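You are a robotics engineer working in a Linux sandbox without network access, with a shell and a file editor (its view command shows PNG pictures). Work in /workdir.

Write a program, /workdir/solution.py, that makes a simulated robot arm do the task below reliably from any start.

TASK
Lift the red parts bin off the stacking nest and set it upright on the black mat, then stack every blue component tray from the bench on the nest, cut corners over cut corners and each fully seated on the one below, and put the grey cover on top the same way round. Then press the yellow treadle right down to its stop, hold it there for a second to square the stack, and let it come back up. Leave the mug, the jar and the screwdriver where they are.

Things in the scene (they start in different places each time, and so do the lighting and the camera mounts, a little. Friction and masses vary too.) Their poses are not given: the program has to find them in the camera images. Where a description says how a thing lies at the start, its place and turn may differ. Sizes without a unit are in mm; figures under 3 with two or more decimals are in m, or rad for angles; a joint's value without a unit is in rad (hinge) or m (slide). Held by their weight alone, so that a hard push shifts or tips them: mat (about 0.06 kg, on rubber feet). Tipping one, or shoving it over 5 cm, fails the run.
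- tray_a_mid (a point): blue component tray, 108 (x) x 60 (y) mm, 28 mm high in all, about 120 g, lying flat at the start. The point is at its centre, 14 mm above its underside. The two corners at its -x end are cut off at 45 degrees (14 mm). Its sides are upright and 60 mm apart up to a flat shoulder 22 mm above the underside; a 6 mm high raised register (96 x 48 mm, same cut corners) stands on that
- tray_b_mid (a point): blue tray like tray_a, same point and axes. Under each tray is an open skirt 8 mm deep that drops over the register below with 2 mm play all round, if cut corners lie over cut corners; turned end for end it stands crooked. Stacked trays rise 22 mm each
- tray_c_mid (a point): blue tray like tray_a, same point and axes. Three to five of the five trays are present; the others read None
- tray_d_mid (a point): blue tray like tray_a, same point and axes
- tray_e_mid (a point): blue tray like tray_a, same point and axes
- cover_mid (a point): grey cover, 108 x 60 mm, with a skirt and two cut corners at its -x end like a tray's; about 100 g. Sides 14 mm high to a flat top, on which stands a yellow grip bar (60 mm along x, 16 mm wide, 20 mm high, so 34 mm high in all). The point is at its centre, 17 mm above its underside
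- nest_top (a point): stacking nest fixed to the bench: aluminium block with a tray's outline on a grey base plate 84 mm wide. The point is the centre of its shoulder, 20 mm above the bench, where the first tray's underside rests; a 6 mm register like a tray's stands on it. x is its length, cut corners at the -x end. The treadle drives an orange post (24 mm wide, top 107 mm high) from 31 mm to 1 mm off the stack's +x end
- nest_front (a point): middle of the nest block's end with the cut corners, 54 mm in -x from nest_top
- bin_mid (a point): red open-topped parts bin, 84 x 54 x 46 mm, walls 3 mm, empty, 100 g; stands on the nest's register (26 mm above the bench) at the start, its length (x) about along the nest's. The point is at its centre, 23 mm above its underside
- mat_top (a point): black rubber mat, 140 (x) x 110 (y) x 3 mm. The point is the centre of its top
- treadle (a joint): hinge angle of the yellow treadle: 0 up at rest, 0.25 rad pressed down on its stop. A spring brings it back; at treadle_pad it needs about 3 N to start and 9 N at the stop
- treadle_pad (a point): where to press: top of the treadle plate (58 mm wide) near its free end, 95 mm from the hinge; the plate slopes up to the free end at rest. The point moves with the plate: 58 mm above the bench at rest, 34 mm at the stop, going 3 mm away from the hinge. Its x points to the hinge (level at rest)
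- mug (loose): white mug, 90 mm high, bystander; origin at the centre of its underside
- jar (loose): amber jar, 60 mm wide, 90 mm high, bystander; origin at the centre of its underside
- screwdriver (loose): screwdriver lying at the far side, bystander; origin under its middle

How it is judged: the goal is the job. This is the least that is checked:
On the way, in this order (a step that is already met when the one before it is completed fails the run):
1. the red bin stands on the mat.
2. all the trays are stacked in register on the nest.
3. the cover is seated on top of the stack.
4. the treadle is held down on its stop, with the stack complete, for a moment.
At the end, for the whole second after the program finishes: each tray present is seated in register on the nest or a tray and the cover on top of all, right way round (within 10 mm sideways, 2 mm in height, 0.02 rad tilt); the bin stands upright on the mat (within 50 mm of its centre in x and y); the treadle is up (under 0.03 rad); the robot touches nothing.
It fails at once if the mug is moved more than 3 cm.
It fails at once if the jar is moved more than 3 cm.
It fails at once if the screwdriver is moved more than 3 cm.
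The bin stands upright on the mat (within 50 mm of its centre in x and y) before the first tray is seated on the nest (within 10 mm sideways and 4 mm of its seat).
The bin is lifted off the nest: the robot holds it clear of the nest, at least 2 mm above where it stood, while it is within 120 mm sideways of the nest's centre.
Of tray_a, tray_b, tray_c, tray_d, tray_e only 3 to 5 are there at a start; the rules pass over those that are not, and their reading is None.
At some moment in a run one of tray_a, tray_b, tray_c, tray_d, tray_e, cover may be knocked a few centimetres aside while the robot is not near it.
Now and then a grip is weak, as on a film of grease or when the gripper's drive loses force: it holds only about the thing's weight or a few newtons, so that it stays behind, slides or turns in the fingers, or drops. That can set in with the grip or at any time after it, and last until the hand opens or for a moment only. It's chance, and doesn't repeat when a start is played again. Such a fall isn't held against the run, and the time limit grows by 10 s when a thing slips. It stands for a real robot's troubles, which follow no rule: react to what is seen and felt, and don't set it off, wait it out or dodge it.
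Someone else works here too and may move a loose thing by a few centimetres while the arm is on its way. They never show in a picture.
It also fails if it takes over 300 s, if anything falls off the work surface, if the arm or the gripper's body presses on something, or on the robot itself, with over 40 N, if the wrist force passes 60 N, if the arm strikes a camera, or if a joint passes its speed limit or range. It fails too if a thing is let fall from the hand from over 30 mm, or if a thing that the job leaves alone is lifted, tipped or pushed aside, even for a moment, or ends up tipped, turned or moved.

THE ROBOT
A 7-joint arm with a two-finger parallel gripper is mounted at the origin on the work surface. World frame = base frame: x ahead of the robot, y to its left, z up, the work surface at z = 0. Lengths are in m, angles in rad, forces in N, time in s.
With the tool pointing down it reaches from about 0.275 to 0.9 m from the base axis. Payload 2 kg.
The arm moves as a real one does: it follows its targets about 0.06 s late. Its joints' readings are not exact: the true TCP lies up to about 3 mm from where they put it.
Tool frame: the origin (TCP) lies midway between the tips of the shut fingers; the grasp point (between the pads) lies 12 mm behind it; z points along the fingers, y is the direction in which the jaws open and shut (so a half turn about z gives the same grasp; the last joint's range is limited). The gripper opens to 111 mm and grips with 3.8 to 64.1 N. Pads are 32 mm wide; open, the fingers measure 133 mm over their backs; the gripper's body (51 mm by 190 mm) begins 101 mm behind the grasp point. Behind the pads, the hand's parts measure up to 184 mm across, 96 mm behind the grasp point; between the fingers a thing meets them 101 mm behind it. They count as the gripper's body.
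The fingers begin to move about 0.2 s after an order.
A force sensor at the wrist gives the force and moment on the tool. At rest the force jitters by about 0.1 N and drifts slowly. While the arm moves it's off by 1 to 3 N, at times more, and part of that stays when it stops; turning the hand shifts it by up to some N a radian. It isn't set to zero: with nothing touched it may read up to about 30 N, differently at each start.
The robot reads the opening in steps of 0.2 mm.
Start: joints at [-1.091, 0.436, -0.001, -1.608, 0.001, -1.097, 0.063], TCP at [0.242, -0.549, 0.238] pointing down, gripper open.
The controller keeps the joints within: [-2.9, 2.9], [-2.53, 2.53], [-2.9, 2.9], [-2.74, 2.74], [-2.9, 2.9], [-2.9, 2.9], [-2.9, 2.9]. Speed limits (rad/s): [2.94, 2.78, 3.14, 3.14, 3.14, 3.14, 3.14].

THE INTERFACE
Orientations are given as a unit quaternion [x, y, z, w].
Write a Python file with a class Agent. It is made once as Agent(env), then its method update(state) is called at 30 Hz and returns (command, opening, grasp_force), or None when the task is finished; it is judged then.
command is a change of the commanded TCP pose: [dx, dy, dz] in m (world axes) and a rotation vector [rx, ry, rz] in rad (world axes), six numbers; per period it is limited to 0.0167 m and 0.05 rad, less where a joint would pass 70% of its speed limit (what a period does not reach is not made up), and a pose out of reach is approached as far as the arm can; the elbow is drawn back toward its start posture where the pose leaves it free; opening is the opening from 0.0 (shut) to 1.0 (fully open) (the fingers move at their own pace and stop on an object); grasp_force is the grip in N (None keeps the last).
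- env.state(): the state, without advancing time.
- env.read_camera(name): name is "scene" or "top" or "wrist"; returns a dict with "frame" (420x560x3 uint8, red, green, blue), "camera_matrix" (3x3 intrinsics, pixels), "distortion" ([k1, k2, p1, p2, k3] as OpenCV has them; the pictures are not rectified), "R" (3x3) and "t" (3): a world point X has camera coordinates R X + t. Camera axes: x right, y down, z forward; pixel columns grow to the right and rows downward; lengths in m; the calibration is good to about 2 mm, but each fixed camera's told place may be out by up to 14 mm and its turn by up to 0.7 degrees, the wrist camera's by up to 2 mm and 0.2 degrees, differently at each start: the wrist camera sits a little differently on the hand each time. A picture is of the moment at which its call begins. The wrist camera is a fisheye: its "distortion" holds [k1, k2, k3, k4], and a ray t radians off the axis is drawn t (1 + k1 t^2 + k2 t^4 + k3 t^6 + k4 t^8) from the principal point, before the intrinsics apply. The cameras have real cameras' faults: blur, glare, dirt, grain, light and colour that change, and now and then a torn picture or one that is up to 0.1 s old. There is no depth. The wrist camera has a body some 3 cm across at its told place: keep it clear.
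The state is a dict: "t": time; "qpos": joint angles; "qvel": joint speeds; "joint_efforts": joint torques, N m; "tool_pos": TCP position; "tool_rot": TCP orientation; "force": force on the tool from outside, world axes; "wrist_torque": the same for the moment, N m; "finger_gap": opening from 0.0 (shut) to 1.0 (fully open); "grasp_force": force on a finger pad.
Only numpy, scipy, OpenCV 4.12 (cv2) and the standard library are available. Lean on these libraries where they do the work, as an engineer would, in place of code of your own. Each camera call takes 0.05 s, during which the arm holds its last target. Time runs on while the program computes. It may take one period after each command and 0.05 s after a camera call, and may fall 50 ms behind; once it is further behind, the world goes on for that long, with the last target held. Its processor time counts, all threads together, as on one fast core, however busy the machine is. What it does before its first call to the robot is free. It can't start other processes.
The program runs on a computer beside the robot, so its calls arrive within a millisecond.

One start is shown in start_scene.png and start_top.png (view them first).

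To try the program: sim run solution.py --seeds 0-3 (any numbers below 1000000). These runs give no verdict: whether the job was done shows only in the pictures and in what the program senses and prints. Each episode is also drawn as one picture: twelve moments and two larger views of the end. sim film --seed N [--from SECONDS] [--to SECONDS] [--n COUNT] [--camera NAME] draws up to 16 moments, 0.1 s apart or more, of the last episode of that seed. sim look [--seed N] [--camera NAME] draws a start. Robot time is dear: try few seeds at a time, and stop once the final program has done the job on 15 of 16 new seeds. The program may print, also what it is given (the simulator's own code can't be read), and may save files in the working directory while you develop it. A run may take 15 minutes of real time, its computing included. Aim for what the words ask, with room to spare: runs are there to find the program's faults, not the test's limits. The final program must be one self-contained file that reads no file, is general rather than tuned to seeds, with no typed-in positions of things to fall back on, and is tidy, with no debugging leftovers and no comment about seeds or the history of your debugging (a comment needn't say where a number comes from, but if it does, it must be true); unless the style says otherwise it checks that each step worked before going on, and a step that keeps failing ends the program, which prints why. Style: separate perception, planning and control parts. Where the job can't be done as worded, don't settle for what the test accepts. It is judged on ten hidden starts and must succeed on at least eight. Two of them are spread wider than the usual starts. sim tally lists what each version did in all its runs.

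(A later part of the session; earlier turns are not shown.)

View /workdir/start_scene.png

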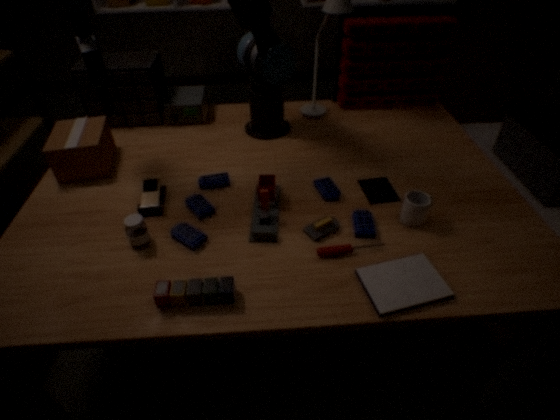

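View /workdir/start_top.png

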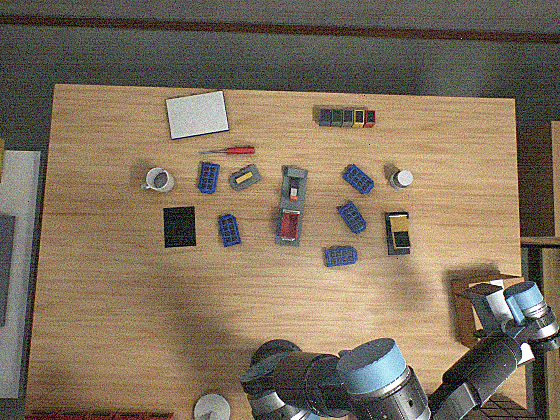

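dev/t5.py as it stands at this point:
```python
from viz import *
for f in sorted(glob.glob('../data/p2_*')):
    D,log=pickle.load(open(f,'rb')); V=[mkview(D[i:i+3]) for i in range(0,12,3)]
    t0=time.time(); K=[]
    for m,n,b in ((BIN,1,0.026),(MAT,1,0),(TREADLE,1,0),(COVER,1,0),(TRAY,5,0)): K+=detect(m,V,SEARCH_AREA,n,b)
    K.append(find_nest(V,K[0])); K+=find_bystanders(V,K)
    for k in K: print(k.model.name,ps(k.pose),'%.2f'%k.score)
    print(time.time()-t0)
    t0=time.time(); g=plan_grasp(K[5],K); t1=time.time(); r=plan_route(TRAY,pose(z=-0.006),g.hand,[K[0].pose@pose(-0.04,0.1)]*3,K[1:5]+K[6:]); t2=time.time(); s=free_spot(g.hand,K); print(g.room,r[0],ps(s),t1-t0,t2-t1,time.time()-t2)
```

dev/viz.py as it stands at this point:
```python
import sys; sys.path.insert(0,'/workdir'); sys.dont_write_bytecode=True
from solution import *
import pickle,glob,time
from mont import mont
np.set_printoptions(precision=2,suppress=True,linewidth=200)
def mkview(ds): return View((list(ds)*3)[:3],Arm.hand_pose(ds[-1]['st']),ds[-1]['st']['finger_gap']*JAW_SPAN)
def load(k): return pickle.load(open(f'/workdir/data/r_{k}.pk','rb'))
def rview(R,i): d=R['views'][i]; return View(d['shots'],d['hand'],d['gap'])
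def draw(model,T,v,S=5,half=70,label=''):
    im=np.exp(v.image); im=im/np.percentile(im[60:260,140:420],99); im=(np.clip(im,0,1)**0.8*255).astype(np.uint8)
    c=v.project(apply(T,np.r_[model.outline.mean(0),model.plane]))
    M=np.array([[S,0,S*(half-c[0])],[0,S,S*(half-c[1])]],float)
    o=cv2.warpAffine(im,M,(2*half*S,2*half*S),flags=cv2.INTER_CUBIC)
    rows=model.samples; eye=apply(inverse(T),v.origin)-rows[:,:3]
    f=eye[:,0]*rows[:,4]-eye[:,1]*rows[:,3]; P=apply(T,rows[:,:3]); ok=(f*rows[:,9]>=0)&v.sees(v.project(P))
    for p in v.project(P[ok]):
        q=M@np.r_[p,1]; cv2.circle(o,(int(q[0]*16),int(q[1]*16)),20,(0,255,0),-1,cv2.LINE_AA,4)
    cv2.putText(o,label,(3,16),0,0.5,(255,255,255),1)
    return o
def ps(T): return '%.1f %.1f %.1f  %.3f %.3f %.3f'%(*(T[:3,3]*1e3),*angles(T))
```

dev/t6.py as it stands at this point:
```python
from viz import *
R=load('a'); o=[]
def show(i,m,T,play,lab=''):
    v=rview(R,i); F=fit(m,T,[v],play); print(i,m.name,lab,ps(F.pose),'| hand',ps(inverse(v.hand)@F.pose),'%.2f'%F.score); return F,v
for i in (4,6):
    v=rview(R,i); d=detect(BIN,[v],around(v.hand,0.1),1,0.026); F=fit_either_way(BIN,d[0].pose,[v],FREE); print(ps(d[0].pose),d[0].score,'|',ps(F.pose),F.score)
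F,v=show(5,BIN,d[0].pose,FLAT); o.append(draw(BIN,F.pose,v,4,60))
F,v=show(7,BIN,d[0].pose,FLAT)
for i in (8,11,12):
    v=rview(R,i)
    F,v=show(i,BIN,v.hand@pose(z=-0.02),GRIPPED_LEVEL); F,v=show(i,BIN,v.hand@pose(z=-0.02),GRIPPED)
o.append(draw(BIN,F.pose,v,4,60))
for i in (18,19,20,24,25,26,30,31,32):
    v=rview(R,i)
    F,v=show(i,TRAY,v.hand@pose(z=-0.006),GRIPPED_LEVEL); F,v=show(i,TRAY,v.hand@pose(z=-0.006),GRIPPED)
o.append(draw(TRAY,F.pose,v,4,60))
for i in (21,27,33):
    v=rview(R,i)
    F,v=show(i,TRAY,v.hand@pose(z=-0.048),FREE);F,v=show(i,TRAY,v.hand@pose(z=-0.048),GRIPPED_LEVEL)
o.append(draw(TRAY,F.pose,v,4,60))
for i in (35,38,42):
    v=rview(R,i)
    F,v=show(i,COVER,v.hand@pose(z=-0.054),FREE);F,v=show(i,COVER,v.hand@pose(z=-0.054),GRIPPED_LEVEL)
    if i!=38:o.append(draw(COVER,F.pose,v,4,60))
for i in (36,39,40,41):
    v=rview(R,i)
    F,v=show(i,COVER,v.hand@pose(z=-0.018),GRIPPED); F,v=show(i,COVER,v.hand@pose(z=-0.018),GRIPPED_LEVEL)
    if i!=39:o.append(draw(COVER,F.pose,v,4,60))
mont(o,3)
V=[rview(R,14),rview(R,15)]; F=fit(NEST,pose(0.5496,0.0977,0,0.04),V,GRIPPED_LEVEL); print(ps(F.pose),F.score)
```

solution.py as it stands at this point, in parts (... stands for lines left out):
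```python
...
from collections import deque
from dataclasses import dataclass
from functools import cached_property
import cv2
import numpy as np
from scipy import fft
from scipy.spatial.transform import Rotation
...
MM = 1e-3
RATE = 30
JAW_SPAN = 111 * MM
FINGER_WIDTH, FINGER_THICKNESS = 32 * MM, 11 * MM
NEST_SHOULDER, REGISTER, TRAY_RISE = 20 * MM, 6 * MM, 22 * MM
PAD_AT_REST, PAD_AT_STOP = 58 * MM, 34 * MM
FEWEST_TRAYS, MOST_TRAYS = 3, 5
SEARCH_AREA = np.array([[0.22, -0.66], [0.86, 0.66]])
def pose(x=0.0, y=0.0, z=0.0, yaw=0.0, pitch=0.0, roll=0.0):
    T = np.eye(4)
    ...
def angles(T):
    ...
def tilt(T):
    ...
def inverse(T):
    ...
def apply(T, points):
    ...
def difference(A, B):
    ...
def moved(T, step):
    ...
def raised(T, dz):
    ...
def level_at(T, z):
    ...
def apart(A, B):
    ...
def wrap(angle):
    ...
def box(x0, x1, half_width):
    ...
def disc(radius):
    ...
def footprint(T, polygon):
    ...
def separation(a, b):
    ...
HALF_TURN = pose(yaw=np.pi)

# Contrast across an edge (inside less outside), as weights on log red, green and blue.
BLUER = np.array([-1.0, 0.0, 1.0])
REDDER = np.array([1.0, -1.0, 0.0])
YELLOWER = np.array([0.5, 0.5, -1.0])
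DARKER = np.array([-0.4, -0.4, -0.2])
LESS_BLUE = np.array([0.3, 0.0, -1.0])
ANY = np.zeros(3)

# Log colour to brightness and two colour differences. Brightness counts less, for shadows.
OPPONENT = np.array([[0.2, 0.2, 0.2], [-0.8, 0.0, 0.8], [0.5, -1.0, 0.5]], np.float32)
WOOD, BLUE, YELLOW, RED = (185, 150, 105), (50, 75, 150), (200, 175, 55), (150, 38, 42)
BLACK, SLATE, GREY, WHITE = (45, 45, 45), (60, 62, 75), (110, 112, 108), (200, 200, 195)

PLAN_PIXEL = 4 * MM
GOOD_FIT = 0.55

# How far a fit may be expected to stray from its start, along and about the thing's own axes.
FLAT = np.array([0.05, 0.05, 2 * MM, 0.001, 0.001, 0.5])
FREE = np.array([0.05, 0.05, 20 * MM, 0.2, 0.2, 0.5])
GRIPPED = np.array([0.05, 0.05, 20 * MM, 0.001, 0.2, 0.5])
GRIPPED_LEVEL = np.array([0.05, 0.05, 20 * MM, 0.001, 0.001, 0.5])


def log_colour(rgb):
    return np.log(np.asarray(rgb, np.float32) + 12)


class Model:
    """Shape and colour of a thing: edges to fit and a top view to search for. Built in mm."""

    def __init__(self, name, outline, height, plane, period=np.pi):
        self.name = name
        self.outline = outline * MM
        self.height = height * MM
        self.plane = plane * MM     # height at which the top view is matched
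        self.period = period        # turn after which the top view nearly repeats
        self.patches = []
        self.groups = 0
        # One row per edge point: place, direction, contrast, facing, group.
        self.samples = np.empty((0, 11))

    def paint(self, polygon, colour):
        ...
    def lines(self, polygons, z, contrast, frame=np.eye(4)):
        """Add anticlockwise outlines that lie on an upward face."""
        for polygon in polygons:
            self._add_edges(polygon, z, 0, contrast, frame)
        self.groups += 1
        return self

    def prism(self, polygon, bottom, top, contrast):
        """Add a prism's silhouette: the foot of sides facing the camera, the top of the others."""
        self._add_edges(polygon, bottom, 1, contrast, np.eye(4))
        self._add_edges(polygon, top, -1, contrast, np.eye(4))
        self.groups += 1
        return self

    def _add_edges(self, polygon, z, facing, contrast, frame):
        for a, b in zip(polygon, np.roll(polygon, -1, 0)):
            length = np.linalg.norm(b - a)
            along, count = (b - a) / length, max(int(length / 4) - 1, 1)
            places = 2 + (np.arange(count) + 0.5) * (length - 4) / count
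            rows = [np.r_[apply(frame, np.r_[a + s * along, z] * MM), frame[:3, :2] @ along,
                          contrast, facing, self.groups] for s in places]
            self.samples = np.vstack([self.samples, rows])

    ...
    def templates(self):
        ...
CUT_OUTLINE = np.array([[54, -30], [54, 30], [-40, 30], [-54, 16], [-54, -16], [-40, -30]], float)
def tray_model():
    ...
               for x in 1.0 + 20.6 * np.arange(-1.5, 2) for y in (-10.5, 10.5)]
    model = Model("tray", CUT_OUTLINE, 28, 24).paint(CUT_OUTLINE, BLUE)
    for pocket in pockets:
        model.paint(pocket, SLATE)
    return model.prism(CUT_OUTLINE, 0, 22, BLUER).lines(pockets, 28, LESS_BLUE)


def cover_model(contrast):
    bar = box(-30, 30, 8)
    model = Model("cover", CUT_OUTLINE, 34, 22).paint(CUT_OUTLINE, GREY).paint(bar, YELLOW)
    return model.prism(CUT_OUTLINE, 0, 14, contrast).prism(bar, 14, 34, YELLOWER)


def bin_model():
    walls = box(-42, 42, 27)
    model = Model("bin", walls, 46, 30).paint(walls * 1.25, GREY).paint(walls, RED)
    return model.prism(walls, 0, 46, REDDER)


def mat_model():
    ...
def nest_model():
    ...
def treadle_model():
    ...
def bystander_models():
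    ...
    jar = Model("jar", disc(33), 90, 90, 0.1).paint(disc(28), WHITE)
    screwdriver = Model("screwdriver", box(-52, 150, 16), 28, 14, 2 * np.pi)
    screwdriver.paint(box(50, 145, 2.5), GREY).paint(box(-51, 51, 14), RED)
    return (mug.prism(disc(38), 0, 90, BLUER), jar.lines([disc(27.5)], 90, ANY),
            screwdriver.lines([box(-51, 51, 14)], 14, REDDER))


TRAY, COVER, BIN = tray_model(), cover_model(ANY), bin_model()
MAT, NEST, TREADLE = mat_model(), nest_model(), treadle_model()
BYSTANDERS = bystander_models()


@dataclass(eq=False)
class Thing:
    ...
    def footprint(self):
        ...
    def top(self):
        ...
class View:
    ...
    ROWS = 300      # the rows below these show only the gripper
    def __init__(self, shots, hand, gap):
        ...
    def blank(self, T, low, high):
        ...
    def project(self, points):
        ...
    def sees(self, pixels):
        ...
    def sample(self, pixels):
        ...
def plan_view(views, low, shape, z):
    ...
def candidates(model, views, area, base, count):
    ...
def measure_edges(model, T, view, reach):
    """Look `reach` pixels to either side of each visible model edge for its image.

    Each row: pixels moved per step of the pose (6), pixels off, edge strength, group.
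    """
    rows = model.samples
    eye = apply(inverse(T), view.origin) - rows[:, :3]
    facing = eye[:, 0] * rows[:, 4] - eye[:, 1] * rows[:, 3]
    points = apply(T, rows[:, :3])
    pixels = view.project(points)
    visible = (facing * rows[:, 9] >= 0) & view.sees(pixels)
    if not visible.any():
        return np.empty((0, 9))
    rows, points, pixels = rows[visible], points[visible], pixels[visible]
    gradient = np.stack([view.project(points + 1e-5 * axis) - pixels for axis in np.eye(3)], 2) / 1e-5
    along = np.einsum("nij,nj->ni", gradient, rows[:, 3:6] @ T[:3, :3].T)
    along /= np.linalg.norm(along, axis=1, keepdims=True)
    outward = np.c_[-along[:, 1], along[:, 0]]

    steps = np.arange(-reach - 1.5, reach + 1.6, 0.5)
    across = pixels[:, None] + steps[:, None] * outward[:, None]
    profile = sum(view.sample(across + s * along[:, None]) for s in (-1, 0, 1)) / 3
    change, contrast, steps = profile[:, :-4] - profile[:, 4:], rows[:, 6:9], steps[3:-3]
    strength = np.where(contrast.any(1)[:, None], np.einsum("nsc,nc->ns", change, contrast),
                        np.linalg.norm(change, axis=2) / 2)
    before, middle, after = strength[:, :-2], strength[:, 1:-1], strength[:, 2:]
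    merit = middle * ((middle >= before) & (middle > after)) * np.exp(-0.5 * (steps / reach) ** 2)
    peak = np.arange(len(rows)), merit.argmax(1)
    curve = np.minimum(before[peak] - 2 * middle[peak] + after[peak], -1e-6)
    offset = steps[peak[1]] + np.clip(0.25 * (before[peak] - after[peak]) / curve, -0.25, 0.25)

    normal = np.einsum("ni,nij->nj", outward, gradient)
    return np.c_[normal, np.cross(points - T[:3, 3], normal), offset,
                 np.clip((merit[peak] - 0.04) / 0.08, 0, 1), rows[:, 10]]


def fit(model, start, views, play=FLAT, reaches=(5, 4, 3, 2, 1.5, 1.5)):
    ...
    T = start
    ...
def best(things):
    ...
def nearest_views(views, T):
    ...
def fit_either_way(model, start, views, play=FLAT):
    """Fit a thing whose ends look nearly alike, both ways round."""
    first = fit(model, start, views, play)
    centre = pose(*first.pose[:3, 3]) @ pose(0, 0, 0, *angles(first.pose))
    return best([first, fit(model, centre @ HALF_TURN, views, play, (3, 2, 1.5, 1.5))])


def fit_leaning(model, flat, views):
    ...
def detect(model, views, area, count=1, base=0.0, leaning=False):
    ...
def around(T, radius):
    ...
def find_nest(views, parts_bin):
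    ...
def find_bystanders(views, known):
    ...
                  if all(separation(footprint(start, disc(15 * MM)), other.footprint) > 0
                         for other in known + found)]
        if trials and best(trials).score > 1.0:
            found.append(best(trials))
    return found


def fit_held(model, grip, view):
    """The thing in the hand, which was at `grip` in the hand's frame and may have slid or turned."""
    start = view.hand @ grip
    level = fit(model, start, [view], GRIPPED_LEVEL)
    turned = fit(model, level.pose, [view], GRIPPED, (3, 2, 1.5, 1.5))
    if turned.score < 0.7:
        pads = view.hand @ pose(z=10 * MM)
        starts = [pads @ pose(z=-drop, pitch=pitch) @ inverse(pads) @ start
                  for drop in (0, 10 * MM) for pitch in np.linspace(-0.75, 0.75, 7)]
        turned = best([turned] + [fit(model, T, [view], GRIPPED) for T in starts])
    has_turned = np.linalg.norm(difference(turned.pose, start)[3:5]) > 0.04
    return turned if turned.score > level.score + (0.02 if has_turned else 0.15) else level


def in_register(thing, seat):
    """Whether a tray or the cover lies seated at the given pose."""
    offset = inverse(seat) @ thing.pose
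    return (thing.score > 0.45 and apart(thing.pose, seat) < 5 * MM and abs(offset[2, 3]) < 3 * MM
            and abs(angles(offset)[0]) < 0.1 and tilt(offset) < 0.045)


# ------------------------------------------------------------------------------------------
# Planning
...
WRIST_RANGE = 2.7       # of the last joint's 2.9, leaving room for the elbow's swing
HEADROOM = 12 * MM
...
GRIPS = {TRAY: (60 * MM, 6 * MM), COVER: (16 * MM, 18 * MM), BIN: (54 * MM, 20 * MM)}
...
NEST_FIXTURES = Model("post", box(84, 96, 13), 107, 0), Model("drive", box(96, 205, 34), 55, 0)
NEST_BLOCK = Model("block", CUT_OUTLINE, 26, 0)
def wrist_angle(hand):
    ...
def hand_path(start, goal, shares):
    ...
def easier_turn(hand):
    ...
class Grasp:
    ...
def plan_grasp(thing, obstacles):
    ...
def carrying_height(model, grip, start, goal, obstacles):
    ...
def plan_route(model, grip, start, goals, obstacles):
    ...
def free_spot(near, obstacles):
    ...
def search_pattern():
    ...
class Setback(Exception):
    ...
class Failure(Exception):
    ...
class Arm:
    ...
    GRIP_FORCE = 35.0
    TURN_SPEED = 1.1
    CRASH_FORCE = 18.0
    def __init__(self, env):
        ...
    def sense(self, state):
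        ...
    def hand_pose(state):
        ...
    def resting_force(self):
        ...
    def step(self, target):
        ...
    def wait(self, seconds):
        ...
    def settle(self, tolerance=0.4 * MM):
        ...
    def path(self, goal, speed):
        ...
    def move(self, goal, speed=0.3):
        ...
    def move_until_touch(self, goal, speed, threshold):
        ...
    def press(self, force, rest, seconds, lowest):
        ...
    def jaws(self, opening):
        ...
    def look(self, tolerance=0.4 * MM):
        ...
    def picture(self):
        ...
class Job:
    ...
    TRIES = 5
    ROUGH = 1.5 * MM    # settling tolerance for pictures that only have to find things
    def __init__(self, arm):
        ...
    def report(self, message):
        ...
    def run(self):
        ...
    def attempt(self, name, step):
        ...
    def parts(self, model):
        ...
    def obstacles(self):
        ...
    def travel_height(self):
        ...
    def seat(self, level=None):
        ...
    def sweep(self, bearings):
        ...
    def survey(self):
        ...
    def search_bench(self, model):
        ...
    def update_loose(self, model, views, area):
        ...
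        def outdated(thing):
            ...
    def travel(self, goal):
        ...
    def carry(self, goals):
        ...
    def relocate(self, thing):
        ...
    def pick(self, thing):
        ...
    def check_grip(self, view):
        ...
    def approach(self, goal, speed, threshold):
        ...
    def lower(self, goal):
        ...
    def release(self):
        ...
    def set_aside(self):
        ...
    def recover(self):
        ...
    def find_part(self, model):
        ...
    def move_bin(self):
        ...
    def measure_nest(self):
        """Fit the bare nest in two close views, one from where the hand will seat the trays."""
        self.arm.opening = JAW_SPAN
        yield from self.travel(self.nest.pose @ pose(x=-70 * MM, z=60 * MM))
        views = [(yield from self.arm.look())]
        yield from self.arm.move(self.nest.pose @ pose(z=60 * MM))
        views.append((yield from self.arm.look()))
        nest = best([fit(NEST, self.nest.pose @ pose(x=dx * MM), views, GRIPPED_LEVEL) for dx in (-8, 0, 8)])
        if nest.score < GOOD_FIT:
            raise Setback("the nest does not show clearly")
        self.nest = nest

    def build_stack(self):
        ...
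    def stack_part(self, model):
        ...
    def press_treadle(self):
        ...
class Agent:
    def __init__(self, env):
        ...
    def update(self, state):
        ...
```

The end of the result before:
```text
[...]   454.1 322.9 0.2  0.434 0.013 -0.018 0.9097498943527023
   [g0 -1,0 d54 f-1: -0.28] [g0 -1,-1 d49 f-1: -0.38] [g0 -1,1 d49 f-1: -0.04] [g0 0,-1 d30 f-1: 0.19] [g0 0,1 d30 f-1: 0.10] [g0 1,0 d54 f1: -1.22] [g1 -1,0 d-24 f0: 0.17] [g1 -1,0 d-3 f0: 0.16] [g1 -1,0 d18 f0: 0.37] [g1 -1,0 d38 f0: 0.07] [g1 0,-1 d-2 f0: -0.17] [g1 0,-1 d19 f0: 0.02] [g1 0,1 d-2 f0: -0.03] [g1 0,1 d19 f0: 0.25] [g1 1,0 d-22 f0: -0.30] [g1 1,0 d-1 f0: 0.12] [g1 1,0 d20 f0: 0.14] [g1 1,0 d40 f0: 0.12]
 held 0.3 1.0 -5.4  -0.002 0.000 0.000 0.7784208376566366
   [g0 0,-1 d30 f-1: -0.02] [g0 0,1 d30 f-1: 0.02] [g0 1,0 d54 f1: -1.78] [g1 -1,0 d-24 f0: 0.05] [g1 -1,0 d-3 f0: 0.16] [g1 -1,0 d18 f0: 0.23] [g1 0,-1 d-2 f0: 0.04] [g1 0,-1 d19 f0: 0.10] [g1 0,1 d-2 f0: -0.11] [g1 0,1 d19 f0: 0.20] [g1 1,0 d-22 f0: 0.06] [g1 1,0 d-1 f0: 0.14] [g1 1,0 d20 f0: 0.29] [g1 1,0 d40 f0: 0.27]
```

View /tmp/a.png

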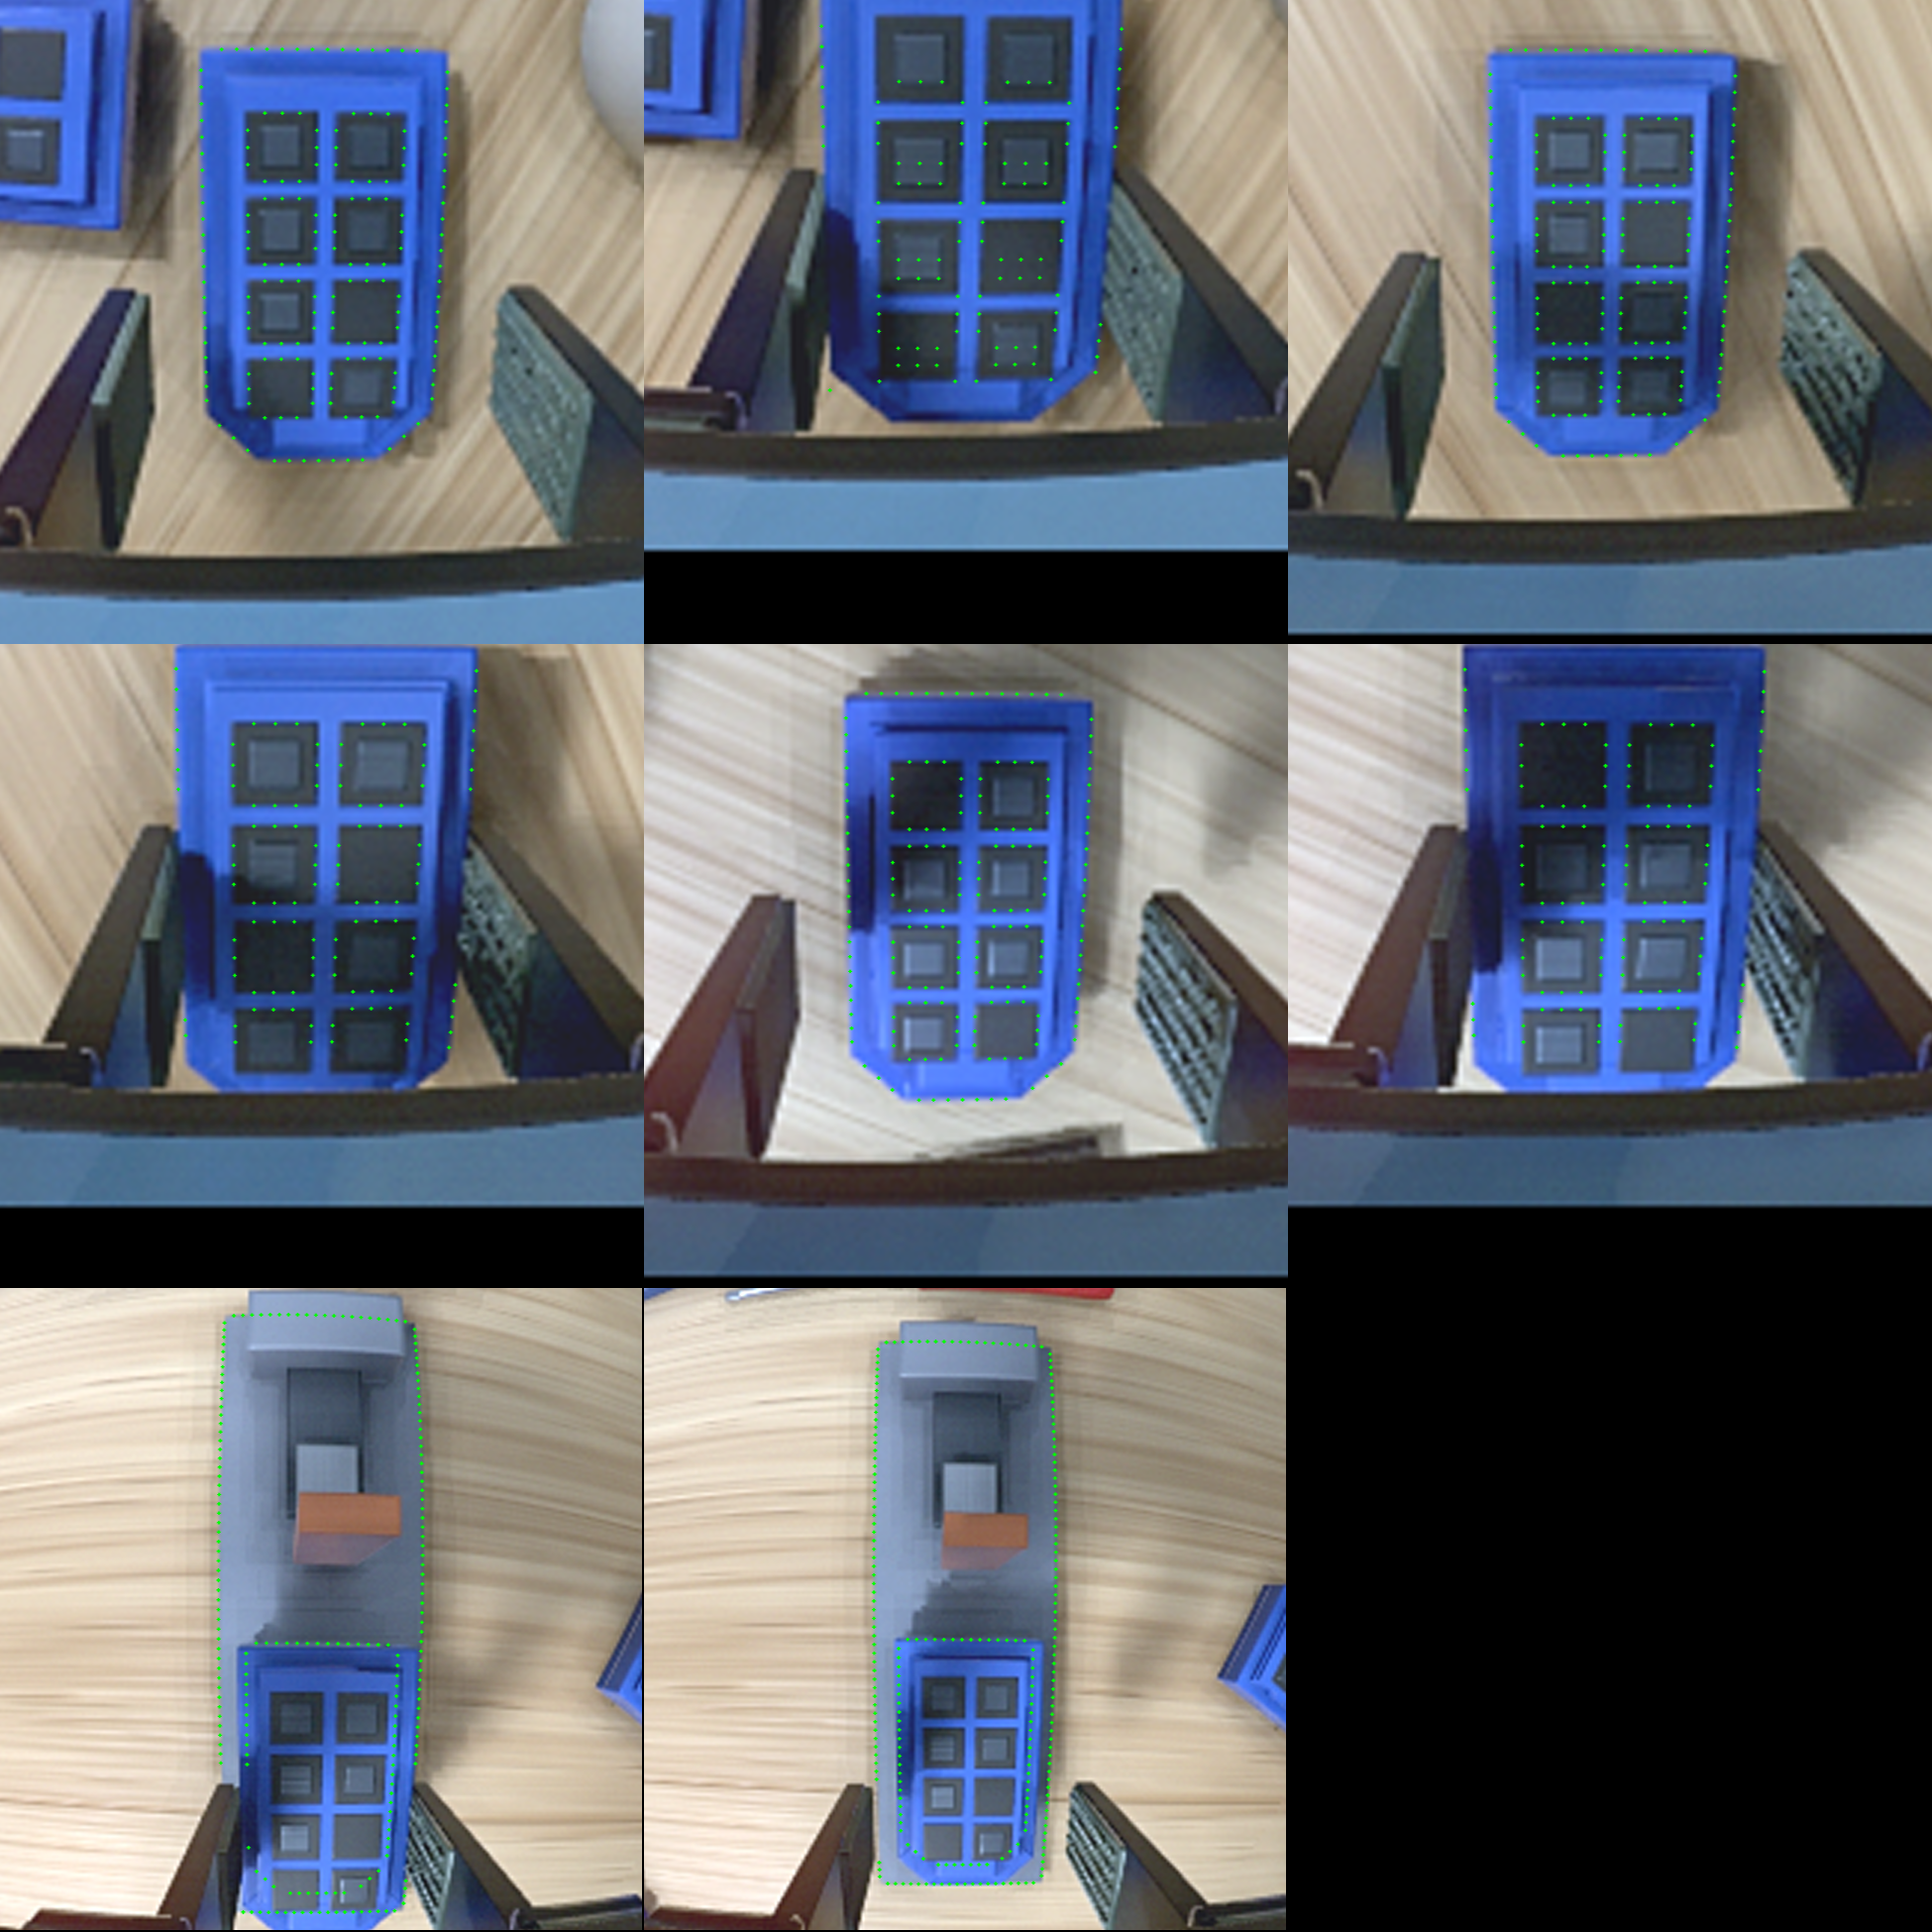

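```bash
cd /workdir; cat > dev/ed.py <<'E'
class Ed:
    def __init__(s,p='/workdir/solution.py'): s.p=p; s.s=open(p).read()
    def rep(s,a,b):
        assert s.s.count(a)==1,(s.s.count(a),a); s.s=s.s.replace(a,b)
    def span(s,a,b,new):
        assert s.s.count(a)==1,(s.s.count(a),a); i=s.s.index(a); j=s.s.index(b,i+1); s.s=s.s[:i]+new+s.s[j:]
    def save(s): open(s.p,'w').write(s.s)
E
cd dev; python3 - <<'E'
from ed import Ed
e=Ed()
e.span("FLAT = np.array","\n\n\ndef log_colour",'''FLAT = np.array([0.05, 0.05, 2 * MM, 0.001, 0.001, 0.5])
LEVEL = np.array([0.05, 0.05, 20 * MM, 0.001, 0.001, 0.5])
PITCHING = np.array([0.05, 0.05, 20 * MM, 0.001, 0.2, 0.5])
FREE = np.array([0.05, 0.05, 20 * MM, 0.2, 0.2, 0.5])
SIDEWAYS = np.array([0.1 * MM, 0.05, 0.1 * MM, 0.001, 0.001, 0.5])''')
e.rep('''        """Add a prism's silhouette: the foot of sides facing the camera, the top of the others."""
        self._add_edges(polygon, bottom, 1, contrast, np.eye(4))
        self._add_edges(polygon, top, -1, contrast, np.eye(4))''','''        """Add a prism's silhouette: the foot of sides facing the camera, the top of the others."""
        self._add_edges(polygon, bottom, FOOT, contrast, np.eye(4))
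        self._add_edges(polygon, top, BROW, contrast, np.eye(4))''')
e.rep("self._add_edges(polygon, z, 0, contrast, frame)","self._add_edges(polygon, z, LINE, contrast, frame)")
e.rep("def _add_edges(self, polygon, z, facing,","def _add_edges(self, polygon, z, kind,")
e.rep("contrast, facing, self.groups]","contrast, kind, self.groups]")
e.rep("direction, contrast, facing, group","direction, contrast, kind, group")
e.rep("ANY = np.zeros(3)\n","ANY = np.zeros(3)\n\n# Kinds of edge: on an upward face, at the foot of a side, at the top of a side.\nLINE, FOOT, BROW = range(3)\n")
e.rep('''    facing = eye[:, 0] * rows[:, 4] - eye[:, 1] * rows[:, 3]
''','''    facing = (eye[:, 0] * rows[:, 4] - eye[:, 1] * rows[:, 3]) / np.linalg.norm(eye, axis=1)
''')
e.rep('''    visible = (facing * rows[:, 9] >= 0) & view.sees(pixels)
''','''    # A side seen at a grazing angle mirrors the bench, so neither of its edges can be trusted.
    usable = np.choose(rows[:, 9].astype(int), [True, facing > 0.25, facing < 0.02])
    visible = usable & view.sees(pixels)
''')
e.rep("def cover_model(contrast):","def cover_model():")
e.rep("prism(CUT_OUTLINE, 0, 14, contrast)","prism(CUT_OUTLINE, 0, 14, BLUER)")
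e.rep("cover_model(ANY)","cover_model()")
e.rep("return model.prism(walls, 0, 46, REDDER)","return model.prism(walls, 0, 46, REDDER).lines([box(-39, 39, 24)], 46, ANY)")
e.rep('''    centre = pose(*first.pose[:3, 3]) @ pose(0, 0, 0, *angles(first.pose))
    return best([first, fit(model, centre @ HALF_TURN, views, play, (3, 2, 1.5, 1.5))])
''','''    return best([first, fit(model, first.pose @ HALF_TURN, views, play, (3, 2, 1.5, 1.5))])


def fit_resting(model, start, views):
    """Fit a thing at an uncertain height, taking it as level unless a tilt fits much better."""
    level = fit_either_way(model, level_at(start, start[2, 3]), views, LEVEL)
    tilted = fit_either_way(model, start, views, FREE)
    return tilted if tilted.score > level.score + 0.08 else level
''')
e.span("def fit_held","\n\n\ndef in_register",'''def fit_held(model, grip, view):
    """The thing in the hand, which was at `grip` in the hand's frame and may have slid or turned."""
    start = view.hand @ grip
    level = fit(model, start, [view], LEVEL)
    if level.score > 0.75:
        return level
    pads = view.hand @ pose(z=10 * MM)
    starts = [pads @ pose(z=-drop, pitch=pitch) @ inverse(pads) @ start
              for drop in (0, 10 * MM) for pitch in np.linspace(-0.75, 0.75, 7)]
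    turned = best([fit(model, T, [view], PITCHING) for T in starts])
    return turned if turned.score > level.score + 0.12 else level''')
e.rep("views, GRIPPED_LEVEL) for dx","views, LEVEL) for dx")
e.save()
s=open('viz.py').read()
s=s.replace("f=eye[:,0]*rows[:,4]-eye[:,1]*rows[:,3]; P=apply(T,rows[:,:3]); ok=(f*rows[:,9]>=0)&","f=(eye[:,0]*rows[:,4]-eye[:,1]*rows[:,3])/np.linalg.norm(eye,axis=1); P=apply(T,rows[:,:3]); ok=np.choose(rows[:,9].astype(int),[True,f>0.25,f<0.02])&")
open('viz.py','w').write(s)
s=open('t6.py').read().replace('GRIPPED_LEVEL','LEVEL').replace('GRIPPED','PITCHING').replace("18,19,20,24","24").replace("(21,27,33)","(27,33)")
open('t6.py','w').write(s)
E
python3 t6.py; python3 t5.py | grep -v tray
```

```text
551.1 98.0 25.7  3.106 0.000 0.000 0.7746947412084015 | 551.3 100.6 28.8  3.100 -0.079 -0.054 0.7774481352310756
551.0 98.0 26.1  -0.036 -0.000 -0.000 0.7597708821908001 | 552.9 100.1 28.7  -0.040 0.036 0.045 0.7855826695701826
5 bin  551.4 98.3 26.0  -0.045 -0.000 -0.000 | hand -3.2 0.8 -64.6  -0.022 0.112 -0.001 0.75
7 bin  553.1 98.4 27.4  -0.043 0.000 -0.000 | hand -1.8 1.0 -63.6  -0.014 0.114 0.002 0.72
8 bin  559.8 96.8 56.6  -0.010 -0.115 -0.025 | hand 3.9 -0.2 -24.3  0.014 0.000 -0.000 0.83
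8 bin  553.3 98.0 60.3  -0.037 0.018 -0.022 | hand -2.2 0.8 -19.8  -0.010 0.134 -0.001 0.80
11 bin  388.4 78.3 16.1  -0.581 -0.000 0.000 | hand 1.5 1.2 -15.5  -0.003 0.000 -0.000 0.67
11 bin  387.5 78.9 16.1  -0.582 0.021 -0.000 | hand 0.4 1.2 -15.4  -0.005 0.021 -0.000 0.69
12 bin  520.1 -490.3 27.5  0.022 0.000 0.000 | hand -0.4 1.9 -13.4  -0.008 0.000 -0.000 0.62
12 bin  517.3 -489.8 30.0  0.006 0.074 -0.001 | hand -3.2 2.5 -10.8  -0.024 0.074 -0.001 0.67
24 tray  595.0 -98.7 16.6  1.109 -0.000 -0.000 | hand 0.9 1.3 -4.3  -0.002 -0.000 -0.000 0.97
24 tray  595.1 -98.3 16.7  1.110 -0.011 -0.000 | hand 1.3 1.3 -4.2  -0.001 -0.011 0.000 0.98
25 tray  515.7 -4.2 57.7  0.043 -0.046 -0.000 | hand 0.7 1.2 -4.8  -0.001 -0.000 -0.000 0.97
25 tray  515.7 -4.2 57.7  0.043 -0.047 -0.000 | hand 0.7 1.2 -4.8  -0.001 -0.001 0.000 0.97
26 tray  551.8 97.5 58.7  0.044 -0.046 -0.000 | hand 0.8 1.2 -4.4  -0.001 -0.000 0.000 0.96
26 tray  552.0 97.5 58.7  0.044 -0.051 -0.000 | hand 1.0 1.2 -4.4  -0.001 -0.005 0.000 0.97
30 tray  454.4 324.7 15.9  0.433 -0.000 -0.000 | hand 0.6 1.1 -4.8  -0.002 0.000 0.000 0.96
30 tray  454.3 324.7 15.8  0.433 0.004 -0.000 | hand 0.5 1.1 -4.8  -0.002 0.004 -0.000 0.96
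31 tray  509.1 194.8 80.4  0.048 -0.054 -0.001 | hand 0.9 1.1 -3.9  -0.003 -0.000 -0.000 0.93
31 tray  509.5 194.9 80.6  0.049 -0.069 -0.001 | hand 1.4 1.2 -3.7  -0.003 -0.015 0.000 0.95
32 tray  553.7 97.4 80.0  0.052 -0.055 -0.000 | hand 0.7 1.1 -4.4  -0.000 -0.000 0.000 0.95
32 tray  554.1 97.4 80.2  0.053 -0.066 -0.000 | hand 1.1 1.1 -4.3  0.000 -0.011 0.000 0.96
27 tray  552.4 97.0 44.8  0.047 -0.024 -0.015 | hand 1.6 0.7 -47.6  0.002 0.021 -0.015 0.98
27 tray  553.2 97.4 45.9  0.048 -0.045 -0.001 | hand 2.5 1.1 -46.6  0.003 0.000 -0.000 0.96
33 tray  551.6 97.2 66.1  0.050 -0.017 0.002 | hand 0.6 1.5 -49.1  -0.001 0.039 0.002 0.97
33 tray  552.9 97.3 67.6  0.053 -0.056 -0.001 | hand 2.0 1.5 -47.7  0.002 0.000 0.000 0.91
35 cover  347.1 282.5 1.2  -0.977 -0.013 0.037 | hand 0.2 0.6 -53.3  0.006 -0.013 0.037 0.97
35 cover  346.6 282.3 0.8  -0.977 0.000 -0.000 | hand 0.2 0.1 -53.8  0.006 -0.000 0.000 0.78
38 cover  337.6 284.0 1.1  -0.961 -0.018 0.037 | hand -0.3 0.3 -53.9  0.012 -0.017 0.037 0.98
38 cover  337.2 283.7 0.7  -0.962 -0.000 -0.000 | hand -0.2 -0.2 -54.3  0.011 -0.000 0.000 0.77
42 cover  560.1 101.2 104.4  0.042 -0.057 0.086 | hand 10.1 5.1 -35.9  0.002 -0.056 0.086 0.93
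42 cover  561.2 99.1 104.1  0.073 -0.000 -0.000 | hand 11.1 2.9 -36.2  0.034 -0.000 0.000 0.64
36 cover  346.9 283.3 15.4  -0.980 0.023 -0.000 | hand -0.2 1.0 -17.0  0.004 0.023 0.000 0.71
36 cover  346.9 283.3 14.9  -0.980 -0.000 -0.000 | hand -0.2 1.1 -17.6  0.003 0.000 0.000 0.70
39 cover  337.7 284.8 15.0  -0.971 0.013 0.000 | hand 0.3 1.0 -17.0  0.003 0.013 0.000 0.71
39 cover  337.7 284.9 14.6  -0.972 -0.000 0.000 | hand 0.3 1.1 -17.4  0.002 0.000 0.000 0.67
40 cover  504.3 194.8 97.6  0.051 -0.001 -0.000 | hand 0.1 1.2 -18.1  0.000 -0.002 0.000 0.71
40 cover  504.4 194.8 97.7  0.051 0.000 -0.000 | hand 0.1 1.2 -18.0  0.000 -0.000 0.000 0.72
41 cover  553.5 99.6 105.4  0.041 -0.060 0.000 | hand 4.1 3.2 -12.2  -0.009 -0.060 0.000 0.59
41 cover  554.2 99.6 107.3  0.043 -0.000 -0.000 | hand 4.7 3.1 -10.2  -0.007 -0.000 0.000 0.50
549.5 97.8 0.4  0.042 -0.000 -0.000 0.8860841102662774
bin 533.7 -57.2 26.5  0.100 -0.000 -0.000 0.77
mat 385.8 459.7 -0.9  -3.072 0.000 0.000 0.96
treadle 433.7 -443.9 3.1  0.014 -0.000 -0.000 0.83
cover 537.5 -267.8 1.5  2.647 0.000 -0.000 0.96
nest 534.8 -57.9 -0.6  0.044 -0.000 0.000 0.63
mug 696.0 404.0 0.0  0.000 -0.000 0.000 1.34
jar 656.0 -400.0 0.0  0.000 -0.000 0.000 1.51
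screwdriver 768.0 156.0 0.0  1.571 -0.000 0.000 1.77
4.8230626583099365
0.028069847448053548 0.04638117096171584 270.1 267.2 0.0  0.000 -0.000 0.000 0.011768817901611328 0.21429157257080078 0.0184481143951416
bin 544.6 72.8 27.0  -2.977 0.000 0.000 0.78
mat 513.6 -316.4 1.8  -3.115 0.000 -0.000 0.89
treadle 455.6 442.1 1.2  0.054 -0.000 0.000 0.87
cover 649.2 215.7 2.6  0.399 0.000 0.000 0.96
nest 547.1 75.6 0.8  0.090 -0.000 -0.000 0.59
mug 692.0 420.0 0.0  0.000 -0.000 0.000 1.50
jar 668.0 -420.0 0.0  0.000 -0.000 0.000 1.50
screwdriver 796.0 128.0 0.0  -1.571 -0.000 0.000 1.69
4.181930303573608
0.0857535384660345 0.018000000000000002 334.3 -133.5 0.0  0.000 -0.000 0.000 0.031064271926879883 0.4059584140777588 0.007440805435180664
bin 565.2 45.0 26.6  -3.078 0.000 0.000 0.63
mat 548.0 -467.7 3.1  -0.098 0.000 0.000 0.93
treadle 476.1 402.7 2.7  0.039 -0.000 0.000 0.83
cover 559.9 245.6 3.5  0.494 -0.000 -0.000 0.96
nest 566.1 44.4 0.5  0.111 -0.000 -0.000 0.58
mug 656.0 364.0 0.0  0.000 -0.000 0.000 1.42
jar 672.0 -356.0 0.0  0.000 -0.000 0.000 1.59
screwdriver 804.0 136.0 0.0  -1.222 -0.000 0.000 1.66
4.616127967834473
0.048492468189653914 0.028561033406684547 317.9 208.2 0.0  0.000 -0.000 0.000 0.014695882797241211 0.2516608238220215 0.009363889694213867
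bin 567.5 -27.5 24.0  -3.090 -0.000 -0.000 0.63
mat 539.1 415.2 -1.8  -0.028 -0.000 -0.000 0.93
treadle 500.6 -375.0 2.6  -0.020 -0.000 -0.000 0.80
cover 381.3 -259.5 0.4  -0.087 0.000 0.000 0.60
nest 569.9 -29.5 -0.6  -0.017 -0.000 0.000 0.58
mug 708.0 420.0 0.0  0.000 -0.000 0.000 1.32
jar 680.0 -416.0 0.0  0.000 -0.000 0.000 1.54
screwdriver 764.0 136.0 0.0  1.396 -0.000 0.000 1.82
4.672646999359131
0.03992991523345006 0.045786780047093634 399.3 24.0 0.0  0.000 -0.000 0.000 0.03786778450012207 0.4311397075653076 0.015368938446044922
```

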